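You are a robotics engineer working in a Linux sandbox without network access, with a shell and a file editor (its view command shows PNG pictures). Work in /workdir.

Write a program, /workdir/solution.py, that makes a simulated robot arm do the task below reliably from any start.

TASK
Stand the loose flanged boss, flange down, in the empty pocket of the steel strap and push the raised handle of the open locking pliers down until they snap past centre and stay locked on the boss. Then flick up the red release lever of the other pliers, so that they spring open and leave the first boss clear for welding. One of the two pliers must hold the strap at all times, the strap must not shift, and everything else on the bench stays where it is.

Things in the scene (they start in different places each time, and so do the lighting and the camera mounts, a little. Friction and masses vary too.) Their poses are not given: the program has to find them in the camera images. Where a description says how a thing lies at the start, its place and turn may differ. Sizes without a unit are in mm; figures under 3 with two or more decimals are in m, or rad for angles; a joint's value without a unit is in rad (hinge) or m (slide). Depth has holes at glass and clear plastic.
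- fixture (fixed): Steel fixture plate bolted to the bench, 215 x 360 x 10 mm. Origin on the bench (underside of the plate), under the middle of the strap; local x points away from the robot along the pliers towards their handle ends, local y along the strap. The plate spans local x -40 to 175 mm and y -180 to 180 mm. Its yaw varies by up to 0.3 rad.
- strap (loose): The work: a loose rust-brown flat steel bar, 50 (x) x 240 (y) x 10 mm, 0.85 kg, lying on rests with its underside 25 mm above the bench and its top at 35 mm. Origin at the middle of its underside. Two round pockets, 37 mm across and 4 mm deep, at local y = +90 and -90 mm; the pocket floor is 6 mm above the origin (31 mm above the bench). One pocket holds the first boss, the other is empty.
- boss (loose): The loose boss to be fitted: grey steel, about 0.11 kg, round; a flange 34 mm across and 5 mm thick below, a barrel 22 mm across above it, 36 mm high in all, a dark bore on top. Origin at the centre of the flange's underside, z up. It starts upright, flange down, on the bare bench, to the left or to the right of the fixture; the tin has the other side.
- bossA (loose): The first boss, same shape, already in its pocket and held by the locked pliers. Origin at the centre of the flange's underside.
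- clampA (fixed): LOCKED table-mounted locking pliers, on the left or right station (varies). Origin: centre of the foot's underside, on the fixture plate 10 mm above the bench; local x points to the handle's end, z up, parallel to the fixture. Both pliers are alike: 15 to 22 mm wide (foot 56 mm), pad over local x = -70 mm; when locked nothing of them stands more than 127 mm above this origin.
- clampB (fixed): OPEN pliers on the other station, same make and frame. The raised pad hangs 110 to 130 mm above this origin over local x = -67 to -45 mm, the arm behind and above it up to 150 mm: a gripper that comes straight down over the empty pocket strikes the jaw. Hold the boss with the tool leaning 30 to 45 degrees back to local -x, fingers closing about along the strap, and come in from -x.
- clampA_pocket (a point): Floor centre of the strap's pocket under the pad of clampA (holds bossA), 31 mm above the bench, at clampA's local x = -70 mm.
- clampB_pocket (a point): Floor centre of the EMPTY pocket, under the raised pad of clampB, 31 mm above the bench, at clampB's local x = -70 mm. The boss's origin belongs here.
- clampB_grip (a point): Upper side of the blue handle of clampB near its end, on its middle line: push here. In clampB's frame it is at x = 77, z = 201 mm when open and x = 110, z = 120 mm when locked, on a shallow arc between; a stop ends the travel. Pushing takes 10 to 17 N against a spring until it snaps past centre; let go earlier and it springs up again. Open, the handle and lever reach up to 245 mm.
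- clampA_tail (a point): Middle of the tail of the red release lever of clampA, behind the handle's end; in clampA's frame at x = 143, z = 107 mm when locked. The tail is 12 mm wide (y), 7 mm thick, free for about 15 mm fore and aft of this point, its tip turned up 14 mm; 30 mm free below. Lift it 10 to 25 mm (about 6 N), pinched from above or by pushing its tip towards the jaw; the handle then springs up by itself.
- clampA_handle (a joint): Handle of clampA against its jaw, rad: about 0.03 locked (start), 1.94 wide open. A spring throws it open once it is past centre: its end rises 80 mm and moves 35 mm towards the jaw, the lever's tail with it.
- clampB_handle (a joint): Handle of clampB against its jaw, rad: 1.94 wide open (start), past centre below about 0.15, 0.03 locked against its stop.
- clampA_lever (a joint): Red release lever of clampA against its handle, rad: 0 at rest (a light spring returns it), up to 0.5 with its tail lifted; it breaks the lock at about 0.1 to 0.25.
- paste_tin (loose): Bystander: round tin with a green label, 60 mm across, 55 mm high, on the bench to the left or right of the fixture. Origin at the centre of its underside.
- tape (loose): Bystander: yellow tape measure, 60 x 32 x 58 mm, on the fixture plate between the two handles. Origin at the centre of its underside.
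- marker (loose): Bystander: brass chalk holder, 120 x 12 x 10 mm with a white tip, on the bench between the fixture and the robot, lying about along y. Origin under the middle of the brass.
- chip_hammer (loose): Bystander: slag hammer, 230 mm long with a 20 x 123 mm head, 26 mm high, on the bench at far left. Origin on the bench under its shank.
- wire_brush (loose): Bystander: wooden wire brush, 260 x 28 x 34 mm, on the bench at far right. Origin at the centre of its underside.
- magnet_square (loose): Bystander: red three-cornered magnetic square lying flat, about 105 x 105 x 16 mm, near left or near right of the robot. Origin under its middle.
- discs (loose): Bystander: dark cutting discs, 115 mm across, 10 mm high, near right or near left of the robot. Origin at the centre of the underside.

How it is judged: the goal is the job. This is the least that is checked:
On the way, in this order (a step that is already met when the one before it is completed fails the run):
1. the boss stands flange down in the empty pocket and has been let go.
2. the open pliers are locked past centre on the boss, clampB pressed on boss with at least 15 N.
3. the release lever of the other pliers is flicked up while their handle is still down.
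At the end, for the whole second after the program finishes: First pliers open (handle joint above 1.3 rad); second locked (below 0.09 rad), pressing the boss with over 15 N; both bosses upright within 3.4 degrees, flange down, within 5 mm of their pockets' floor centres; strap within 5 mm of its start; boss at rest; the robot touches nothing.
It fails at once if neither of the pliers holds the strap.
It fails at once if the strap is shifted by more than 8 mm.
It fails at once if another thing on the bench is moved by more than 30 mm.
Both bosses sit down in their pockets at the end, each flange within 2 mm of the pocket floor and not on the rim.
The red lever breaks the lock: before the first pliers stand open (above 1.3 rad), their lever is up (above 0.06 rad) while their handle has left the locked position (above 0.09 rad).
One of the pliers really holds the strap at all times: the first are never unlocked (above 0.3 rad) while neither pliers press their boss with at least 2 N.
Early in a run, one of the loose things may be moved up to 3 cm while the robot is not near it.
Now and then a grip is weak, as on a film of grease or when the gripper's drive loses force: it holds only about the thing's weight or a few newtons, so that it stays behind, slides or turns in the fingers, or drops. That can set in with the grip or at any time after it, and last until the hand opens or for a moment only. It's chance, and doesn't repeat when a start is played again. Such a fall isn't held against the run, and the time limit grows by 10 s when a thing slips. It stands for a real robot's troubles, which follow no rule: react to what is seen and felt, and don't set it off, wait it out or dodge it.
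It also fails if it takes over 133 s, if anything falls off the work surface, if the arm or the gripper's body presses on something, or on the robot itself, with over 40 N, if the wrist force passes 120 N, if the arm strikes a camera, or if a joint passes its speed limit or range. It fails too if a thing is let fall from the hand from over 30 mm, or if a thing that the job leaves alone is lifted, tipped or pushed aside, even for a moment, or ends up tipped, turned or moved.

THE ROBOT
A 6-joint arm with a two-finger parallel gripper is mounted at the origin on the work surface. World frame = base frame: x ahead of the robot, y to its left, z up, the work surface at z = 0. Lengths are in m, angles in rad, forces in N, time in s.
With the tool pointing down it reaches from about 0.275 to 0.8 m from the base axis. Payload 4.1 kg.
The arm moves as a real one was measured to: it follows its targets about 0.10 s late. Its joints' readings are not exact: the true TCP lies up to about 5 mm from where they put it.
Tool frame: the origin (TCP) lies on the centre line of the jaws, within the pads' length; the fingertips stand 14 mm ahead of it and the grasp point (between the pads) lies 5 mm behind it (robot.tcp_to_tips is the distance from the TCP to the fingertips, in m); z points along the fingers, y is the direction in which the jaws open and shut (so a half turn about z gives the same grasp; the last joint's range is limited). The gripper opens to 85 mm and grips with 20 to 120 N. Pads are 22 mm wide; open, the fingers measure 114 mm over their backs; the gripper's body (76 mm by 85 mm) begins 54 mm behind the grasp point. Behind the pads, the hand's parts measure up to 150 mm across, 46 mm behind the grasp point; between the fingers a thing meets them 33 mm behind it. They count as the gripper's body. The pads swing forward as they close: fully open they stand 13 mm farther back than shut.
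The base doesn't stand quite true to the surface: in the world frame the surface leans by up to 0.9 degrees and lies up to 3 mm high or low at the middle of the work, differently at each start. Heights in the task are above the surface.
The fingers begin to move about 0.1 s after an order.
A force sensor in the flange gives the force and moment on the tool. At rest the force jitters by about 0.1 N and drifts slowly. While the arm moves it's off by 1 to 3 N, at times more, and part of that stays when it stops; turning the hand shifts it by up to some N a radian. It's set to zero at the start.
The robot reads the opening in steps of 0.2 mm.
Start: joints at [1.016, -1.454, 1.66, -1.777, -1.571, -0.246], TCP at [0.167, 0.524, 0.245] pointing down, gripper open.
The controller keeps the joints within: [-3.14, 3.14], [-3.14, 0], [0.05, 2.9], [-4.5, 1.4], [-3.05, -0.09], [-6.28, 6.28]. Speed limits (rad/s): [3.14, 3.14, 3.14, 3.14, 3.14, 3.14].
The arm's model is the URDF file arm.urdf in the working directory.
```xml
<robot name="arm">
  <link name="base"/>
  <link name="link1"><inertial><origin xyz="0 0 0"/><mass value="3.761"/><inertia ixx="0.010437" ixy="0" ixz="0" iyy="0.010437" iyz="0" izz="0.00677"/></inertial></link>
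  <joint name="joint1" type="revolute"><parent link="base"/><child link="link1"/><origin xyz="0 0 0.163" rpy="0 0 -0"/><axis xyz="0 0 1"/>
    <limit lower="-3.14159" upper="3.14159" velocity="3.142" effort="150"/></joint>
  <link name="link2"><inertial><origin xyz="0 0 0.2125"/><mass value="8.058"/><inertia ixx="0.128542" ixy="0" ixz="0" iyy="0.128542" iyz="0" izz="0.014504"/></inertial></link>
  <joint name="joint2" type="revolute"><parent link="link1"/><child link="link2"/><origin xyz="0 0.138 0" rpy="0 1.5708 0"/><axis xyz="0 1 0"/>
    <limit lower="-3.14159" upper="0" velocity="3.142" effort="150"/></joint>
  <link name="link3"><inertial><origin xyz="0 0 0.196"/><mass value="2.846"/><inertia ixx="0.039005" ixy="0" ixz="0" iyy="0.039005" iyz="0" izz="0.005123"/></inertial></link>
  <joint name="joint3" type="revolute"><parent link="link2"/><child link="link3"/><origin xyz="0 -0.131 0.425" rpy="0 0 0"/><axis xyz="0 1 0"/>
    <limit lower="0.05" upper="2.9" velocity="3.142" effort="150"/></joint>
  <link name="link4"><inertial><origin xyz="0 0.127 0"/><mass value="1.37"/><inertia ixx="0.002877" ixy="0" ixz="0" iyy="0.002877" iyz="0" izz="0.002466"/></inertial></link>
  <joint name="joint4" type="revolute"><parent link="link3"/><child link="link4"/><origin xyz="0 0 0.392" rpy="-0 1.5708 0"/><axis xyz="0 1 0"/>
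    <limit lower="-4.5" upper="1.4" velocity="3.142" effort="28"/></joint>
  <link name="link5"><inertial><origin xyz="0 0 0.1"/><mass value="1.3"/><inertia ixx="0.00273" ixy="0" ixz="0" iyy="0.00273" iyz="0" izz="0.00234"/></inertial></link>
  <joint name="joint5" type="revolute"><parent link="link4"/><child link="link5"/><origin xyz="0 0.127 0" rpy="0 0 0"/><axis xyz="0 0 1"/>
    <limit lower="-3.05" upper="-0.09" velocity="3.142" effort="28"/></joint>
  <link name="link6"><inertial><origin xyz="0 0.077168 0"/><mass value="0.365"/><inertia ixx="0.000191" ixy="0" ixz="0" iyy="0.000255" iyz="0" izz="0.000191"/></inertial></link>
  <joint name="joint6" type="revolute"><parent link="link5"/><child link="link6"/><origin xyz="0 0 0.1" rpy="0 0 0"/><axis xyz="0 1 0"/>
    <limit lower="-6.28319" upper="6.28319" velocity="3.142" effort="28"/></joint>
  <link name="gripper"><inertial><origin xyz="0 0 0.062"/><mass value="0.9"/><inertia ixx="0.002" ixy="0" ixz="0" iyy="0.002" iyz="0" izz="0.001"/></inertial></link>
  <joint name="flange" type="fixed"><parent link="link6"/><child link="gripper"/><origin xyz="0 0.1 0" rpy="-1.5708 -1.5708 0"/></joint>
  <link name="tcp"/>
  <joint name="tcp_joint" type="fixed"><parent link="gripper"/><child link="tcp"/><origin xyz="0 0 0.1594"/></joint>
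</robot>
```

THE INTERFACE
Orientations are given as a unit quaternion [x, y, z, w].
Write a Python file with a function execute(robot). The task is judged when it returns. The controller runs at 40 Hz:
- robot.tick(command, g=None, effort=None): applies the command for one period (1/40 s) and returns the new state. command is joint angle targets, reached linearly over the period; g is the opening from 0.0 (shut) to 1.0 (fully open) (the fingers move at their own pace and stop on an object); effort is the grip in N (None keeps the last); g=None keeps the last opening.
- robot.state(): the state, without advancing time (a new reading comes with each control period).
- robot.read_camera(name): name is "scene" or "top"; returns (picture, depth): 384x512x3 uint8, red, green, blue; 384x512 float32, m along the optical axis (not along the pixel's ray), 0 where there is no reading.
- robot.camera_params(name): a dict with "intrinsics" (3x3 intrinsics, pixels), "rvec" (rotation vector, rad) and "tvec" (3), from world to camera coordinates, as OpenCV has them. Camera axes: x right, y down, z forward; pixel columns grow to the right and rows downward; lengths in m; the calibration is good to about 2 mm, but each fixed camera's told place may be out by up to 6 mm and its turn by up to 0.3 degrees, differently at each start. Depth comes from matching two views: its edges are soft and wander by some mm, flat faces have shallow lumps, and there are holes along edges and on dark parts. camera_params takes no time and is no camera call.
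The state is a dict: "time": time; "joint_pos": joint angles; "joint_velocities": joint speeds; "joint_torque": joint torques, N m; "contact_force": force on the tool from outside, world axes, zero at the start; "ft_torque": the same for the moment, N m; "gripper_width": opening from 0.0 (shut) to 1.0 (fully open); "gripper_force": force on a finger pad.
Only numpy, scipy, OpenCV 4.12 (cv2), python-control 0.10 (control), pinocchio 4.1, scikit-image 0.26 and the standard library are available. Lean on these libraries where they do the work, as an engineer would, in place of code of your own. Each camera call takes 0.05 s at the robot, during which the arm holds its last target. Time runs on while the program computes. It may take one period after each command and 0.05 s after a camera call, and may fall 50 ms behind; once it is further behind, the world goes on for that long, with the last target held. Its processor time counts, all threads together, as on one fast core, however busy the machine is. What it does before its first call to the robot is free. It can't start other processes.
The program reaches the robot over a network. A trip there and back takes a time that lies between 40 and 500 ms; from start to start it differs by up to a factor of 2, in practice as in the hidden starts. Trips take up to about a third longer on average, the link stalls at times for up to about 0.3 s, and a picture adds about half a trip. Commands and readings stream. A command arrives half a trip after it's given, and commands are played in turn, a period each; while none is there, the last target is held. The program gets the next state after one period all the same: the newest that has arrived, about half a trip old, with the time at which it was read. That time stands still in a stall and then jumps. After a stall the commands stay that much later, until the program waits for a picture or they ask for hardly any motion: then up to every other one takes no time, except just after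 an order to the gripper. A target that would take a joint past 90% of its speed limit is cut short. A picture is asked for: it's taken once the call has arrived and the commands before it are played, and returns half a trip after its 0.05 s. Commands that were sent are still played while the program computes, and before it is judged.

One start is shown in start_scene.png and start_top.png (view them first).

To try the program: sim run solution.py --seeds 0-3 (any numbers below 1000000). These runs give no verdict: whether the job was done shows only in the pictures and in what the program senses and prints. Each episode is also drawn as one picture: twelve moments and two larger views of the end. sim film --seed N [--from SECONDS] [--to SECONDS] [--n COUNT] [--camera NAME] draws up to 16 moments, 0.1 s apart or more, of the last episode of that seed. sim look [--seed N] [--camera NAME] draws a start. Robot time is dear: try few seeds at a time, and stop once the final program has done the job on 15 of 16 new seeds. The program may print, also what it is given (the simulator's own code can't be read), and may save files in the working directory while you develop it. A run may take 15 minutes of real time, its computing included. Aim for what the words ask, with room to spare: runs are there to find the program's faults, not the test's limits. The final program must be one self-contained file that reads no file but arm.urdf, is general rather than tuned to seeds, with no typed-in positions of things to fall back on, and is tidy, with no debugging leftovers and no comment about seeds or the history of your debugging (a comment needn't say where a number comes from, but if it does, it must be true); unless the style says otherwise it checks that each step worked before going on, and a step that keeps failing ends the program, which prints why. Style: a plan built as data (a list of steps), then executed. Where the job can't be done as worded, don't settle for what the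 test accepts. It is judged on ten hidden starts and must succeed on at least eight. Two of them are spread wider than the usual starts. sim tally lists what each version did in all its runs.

View /workdir/start_scene.png

View /workdir/start_top.png

```bash
cd /workdir; ls -la; sim --help; sim run --help; sim film --help; sim look --help; nproc; free -g
```

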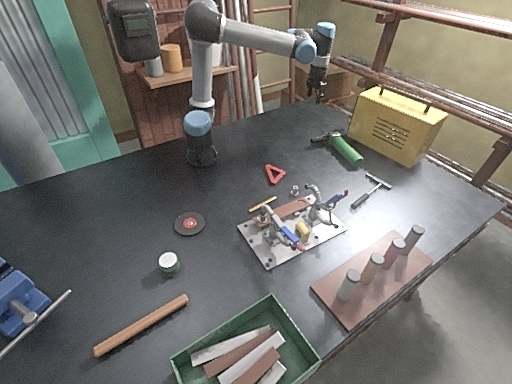

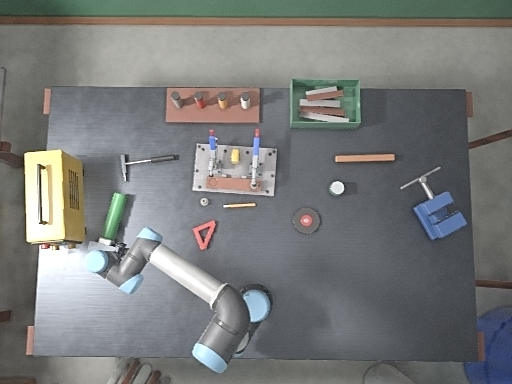

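```text
total 612
drwxr-xr-x  3 agent agent   4096 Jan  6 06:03 .
drwxr-xr-x 23 root  root    4096 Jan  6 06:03 ..
-rw-r--r--  1 agent agent   2853 Jan  1  1970 arm.urdf
drwxr-xr-x  2 agent agent   4096 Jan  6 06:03 pics
-rw-r--r--  1 agent agent 340100 Jan  1  1970 start_scene.png
-rw-r--r--  1 agent agent 264074 Jan  1  1970 start_top.png
usage: sim [-h] {run,look,film,tally} ...

positional arguments:
  {run,look,film,tally}

options:
  -h, --help            show this help message and exit
usage: sim run [-h] [--seeds SEEDS] [--film] program

positional arguments:
  program

options:
  -h, --help     show this help message and exit
  --seeds SEEDS
  --film
usage: sim film [-h] [--seed SEED] [--from START] [--to STOP] [--n N]
                [--camera CAMERA]

options:
  -h, --help       show this help message and exit
  --seed SEED
  --from START
  --to STOP
  --n N
  --camera CAMERA
usage: sim look [-h] [--seed SEED] [--camera CAMERA]

options:
  -h, --help       show this help message and exit
  --seed SEED
  --camera CAMERA
4
               total        used        free      shared  buff/cache   available
Mem:               7           0           7           0           0           7
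Swap:              0           0           0
```

```bash
cd /workdir; mkdir -p data; cat > cap.py <<'E'
import numpy as np, pickle, time, os
def execute(robot):
    out={'p':{n:robot.camera_params(n) for n in('scene','top')},'scene':[],'top':[]}
    print(robot.state(), [a for a in dir(robot) if not a.startswith('_')], robot.tcp_to_tips)
    for i in range(5):
        for n in('scene','top'):
            out[n].append(robot.read_camera(n)); print(n,robot.state()['time'])
    print(out['p'])
    k='%.5f'%out['p']['top']['tvec'][0]
    print('key',k)
    pickle.dump(out,open('data/cap_%s.pkl'%k,'wb'))
E
time sim run cap.py --seeds 0-1; ls data pics; sim look --seed 2; sim look --seed 2 --camera foo; sim tally; python -c "import matplotlib; print(matplotlib.__version__)"; python -c "import mujoco"
```

```text
seed 0: ran (5.73 s)
  peaks (forces smoothed over 0.04 s; joint_speed as a share of its limit): {'wrist_N': 0.02, 'joint_speed': 0.0}
  printed:
    {'time': 0.0, 'joint_pos': array([ 1.015896, -1.4535  ,  1.660008, -1.777296, -1.5708  , -0.246108]), 'joint_velocities': array([ 1.17930819e-03, -9.17062732e-04, -2.64838880e-03, -1.16287923e-03,
           -2.01231235e-03, -3.10918071e-06]), 'joint_torque': array([-6.39325842e-03, -2.82899530e+01, -2.26006349e+01, -2.52407279e+00,
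           -3.42593633e-03,  9.92573304e-03]), 'contact_force': array([0., 0., 0.]), 'ft_torque': array([-2.98966499e-05, -4.20655416e-04,  2.54458836e-04]), 'gripper_force': 0.0, 'gripper_width': 1.0003747072599531} ['IKError', 'camera_params', 'read_camera', 'state', 'tcp_to_tips', 'tick'] 0.014
    scene 0.3167
    top 0.75
    scene 1.2083
    top 1.65
    scene 2.0917
    top 2.525
    scene 2.975
    top 3.4167
    scene 3.8667
    top 4.3
    {'scene': {'intrinsics': array([[276.37873077,   0.        , 249.81443778],
           [  0.        , 276.37873077, 188.20758523],
           [  0.        ,   0.        ,   1.        ]]), 'rvec': array([ 2.14584758,  1.10836088, -0.43868584]), 'tvec': array([-0.25773458, -0.16555454,  1.34470161])}, 'top': {'intrinsics': array([[501.44573773,   0.        , 255.24034483],
           [  0.        , 501.44573773, 192.53980971],
           [  0.        ,   0.        ,   1.        ]]), 'rvec': array([ 2.14016777, -2.15709097,  0.13564885]), 'tvec': array([-0.01227752,  0.47213235,  2.16179006])}}
    key -0.01228
seed 1: ran (6.81 s)
  peaks (forces smoothed over 0.04 s; joint_speed as a share of its limit): {'wrist_N': 0.03, 'joint_speed': 0.0}
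  printed:
    {'time': 0.0, 'joint_pos': array([ 1.015896, -1.4535  ,  1.659996, -1.777308, -1.5708  , -0.246096]), 'joint_velocities': array([-4.51554183e-04,  6.85685035e-04, -2.66706827e-03, -3.94850795e-05,
            2.91313624e-03,  2.13261074e-03]), 'joint_torque': array([-3.86741853e-01, -2.77712917e+01, -2.26725414e+01, -2.54344770e+00,
            1.53550876e-02,  2.32588138e-02]), 'contact_force': array([0., 0., 0.]), 'ft_torque': array([0.00487564, 0.00325024, 0.00183719]), 'gripper_force': 0.0, 'gripper_width': 1.0003747072599531} ['IKError', 'camera_params', 'read_camera', 'state', 'tcp_to_tips', 'tick'] 0.014
    scene 0.3833
    top 0.9333
    scene 1.4833
    top 2.0333
    scene 2.5833
    top 3.1417
    scene 3.6917
    top 4.2417
    scene 4.7917
    top 5.3417
    {'scene': {'intrinsics': array([[276.37873077,   0.        , 249.81443778],
           [  0.        , 276.37873077, 188.20758523],
           [  0.        ,   0.        ,   1.        ]]), 'rvec': array([ 2.12750926,  1.05448443, -0.45732643]), 'tvec': array([-0.27299856, -0.14684418,  1.33220486])}, 'top': {'intrinsics': array([[501.44573773,   0.        , 255.24034483],
           [  0.        , 501.44573773, 192.53980971],
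           [  0.        ,   0.        ,   1.        ]]), 'rvec': array([ 2.13353128, -2.17795   ,  0.1329308 ]), 'tvec': array([0.01004219, 0.46472461, 2.18674045])}}
    key 0.01004
2 run
data:
cap_-0.01228.pkl
cap_0.01004.pkl

pics:
picture: /workdir/pics/look_1.png
version 1, cap.py: 2 runs, on seeds 0-1; peak wrist force 0 N, highest fall 0 mm, largest shift of a thing to be left alone 0 mm
The program as it stands hasn't run.
3.11.2

real	0m43.242s
user	0m0.073s
sys	0m0.042s
refused: cameras: scene, top
```

```bash
cd /workdir; ls -la pics; cat > v.py <<'E'
import pickle,sys,numpy as np,cv2
import matplotlib; matplotlib.use('Agg'); import matplotlib.pyplot as plt
d=pickle.load(open(sys.argv[1],'rb'))
fig,ax=plt.subplots(2,3,figsize=(20,12))
for i,n in enumerate(('scene','top')):
    p=d['p'][n];K=p['intrinsics'];R=cv2.Rodrigues(p['rvec'])[0];t=p['tvec']
    print(n,'cam at',-R.T@t)
    im=np.mean([a[0] for a in d[n]],0); D=np.array([a[1] for a in d[n]]);D[D==0]=np.nan
    print('rgb std',np.median(np.std([a[0] for a in d[n]],0)),'depth std',np.nanmedian(np.nanstd(D,0)))
    c=K@(R@np.array([.56,.05,.03])+t);c=c[:2]/c[2]
    v,u=np.mgrid[:384,:512]
    ray=np.stack([u,v,np.ones_like(u)],-1)@np.linalg.inv(K).T
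    for j,dd in enumerate((D[0],np.nanmean(D,0))):
        P=(ray*dd[...,None]-t)@R
        ax[i,j+1].imshow(P[...,2],vmin=-.01,vmax=[.2,.06][j],cmap='turbo')
    ax[i,0].imshow(im.astype('uint8'))
    for a in ax[i]: a.set_xlim(c[0]-75,c[0]+75);a.set_ylim(c[1]+60,c[1]-60)
plt.tight_layout();plt.savefig('pics/v.png',dpi=90)
E
python -W ignore v.py data/cap_-0.01228.pkl
```

View /workdir/pics/v.png

View /workdir/pics/look_1.png

```text
total 348
drwxr-xr-x 2 agent agent   4096 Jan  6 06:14 .
drwxr-xr-x 5 agent agent   4096 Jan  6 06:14 ..
-rw-r--r-- 1 agent agent 345372 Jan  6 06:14 look_1.png
scene cam at [ 1.00461543 -0.41158055  0.85053344]
rgb std 2.481934729198171 depth std 0.0025624777
top cam at [ 0.17954632 -0.03155363  2.20525814]
rgb std 1.4966629547095764 depth std 0.007351112
```

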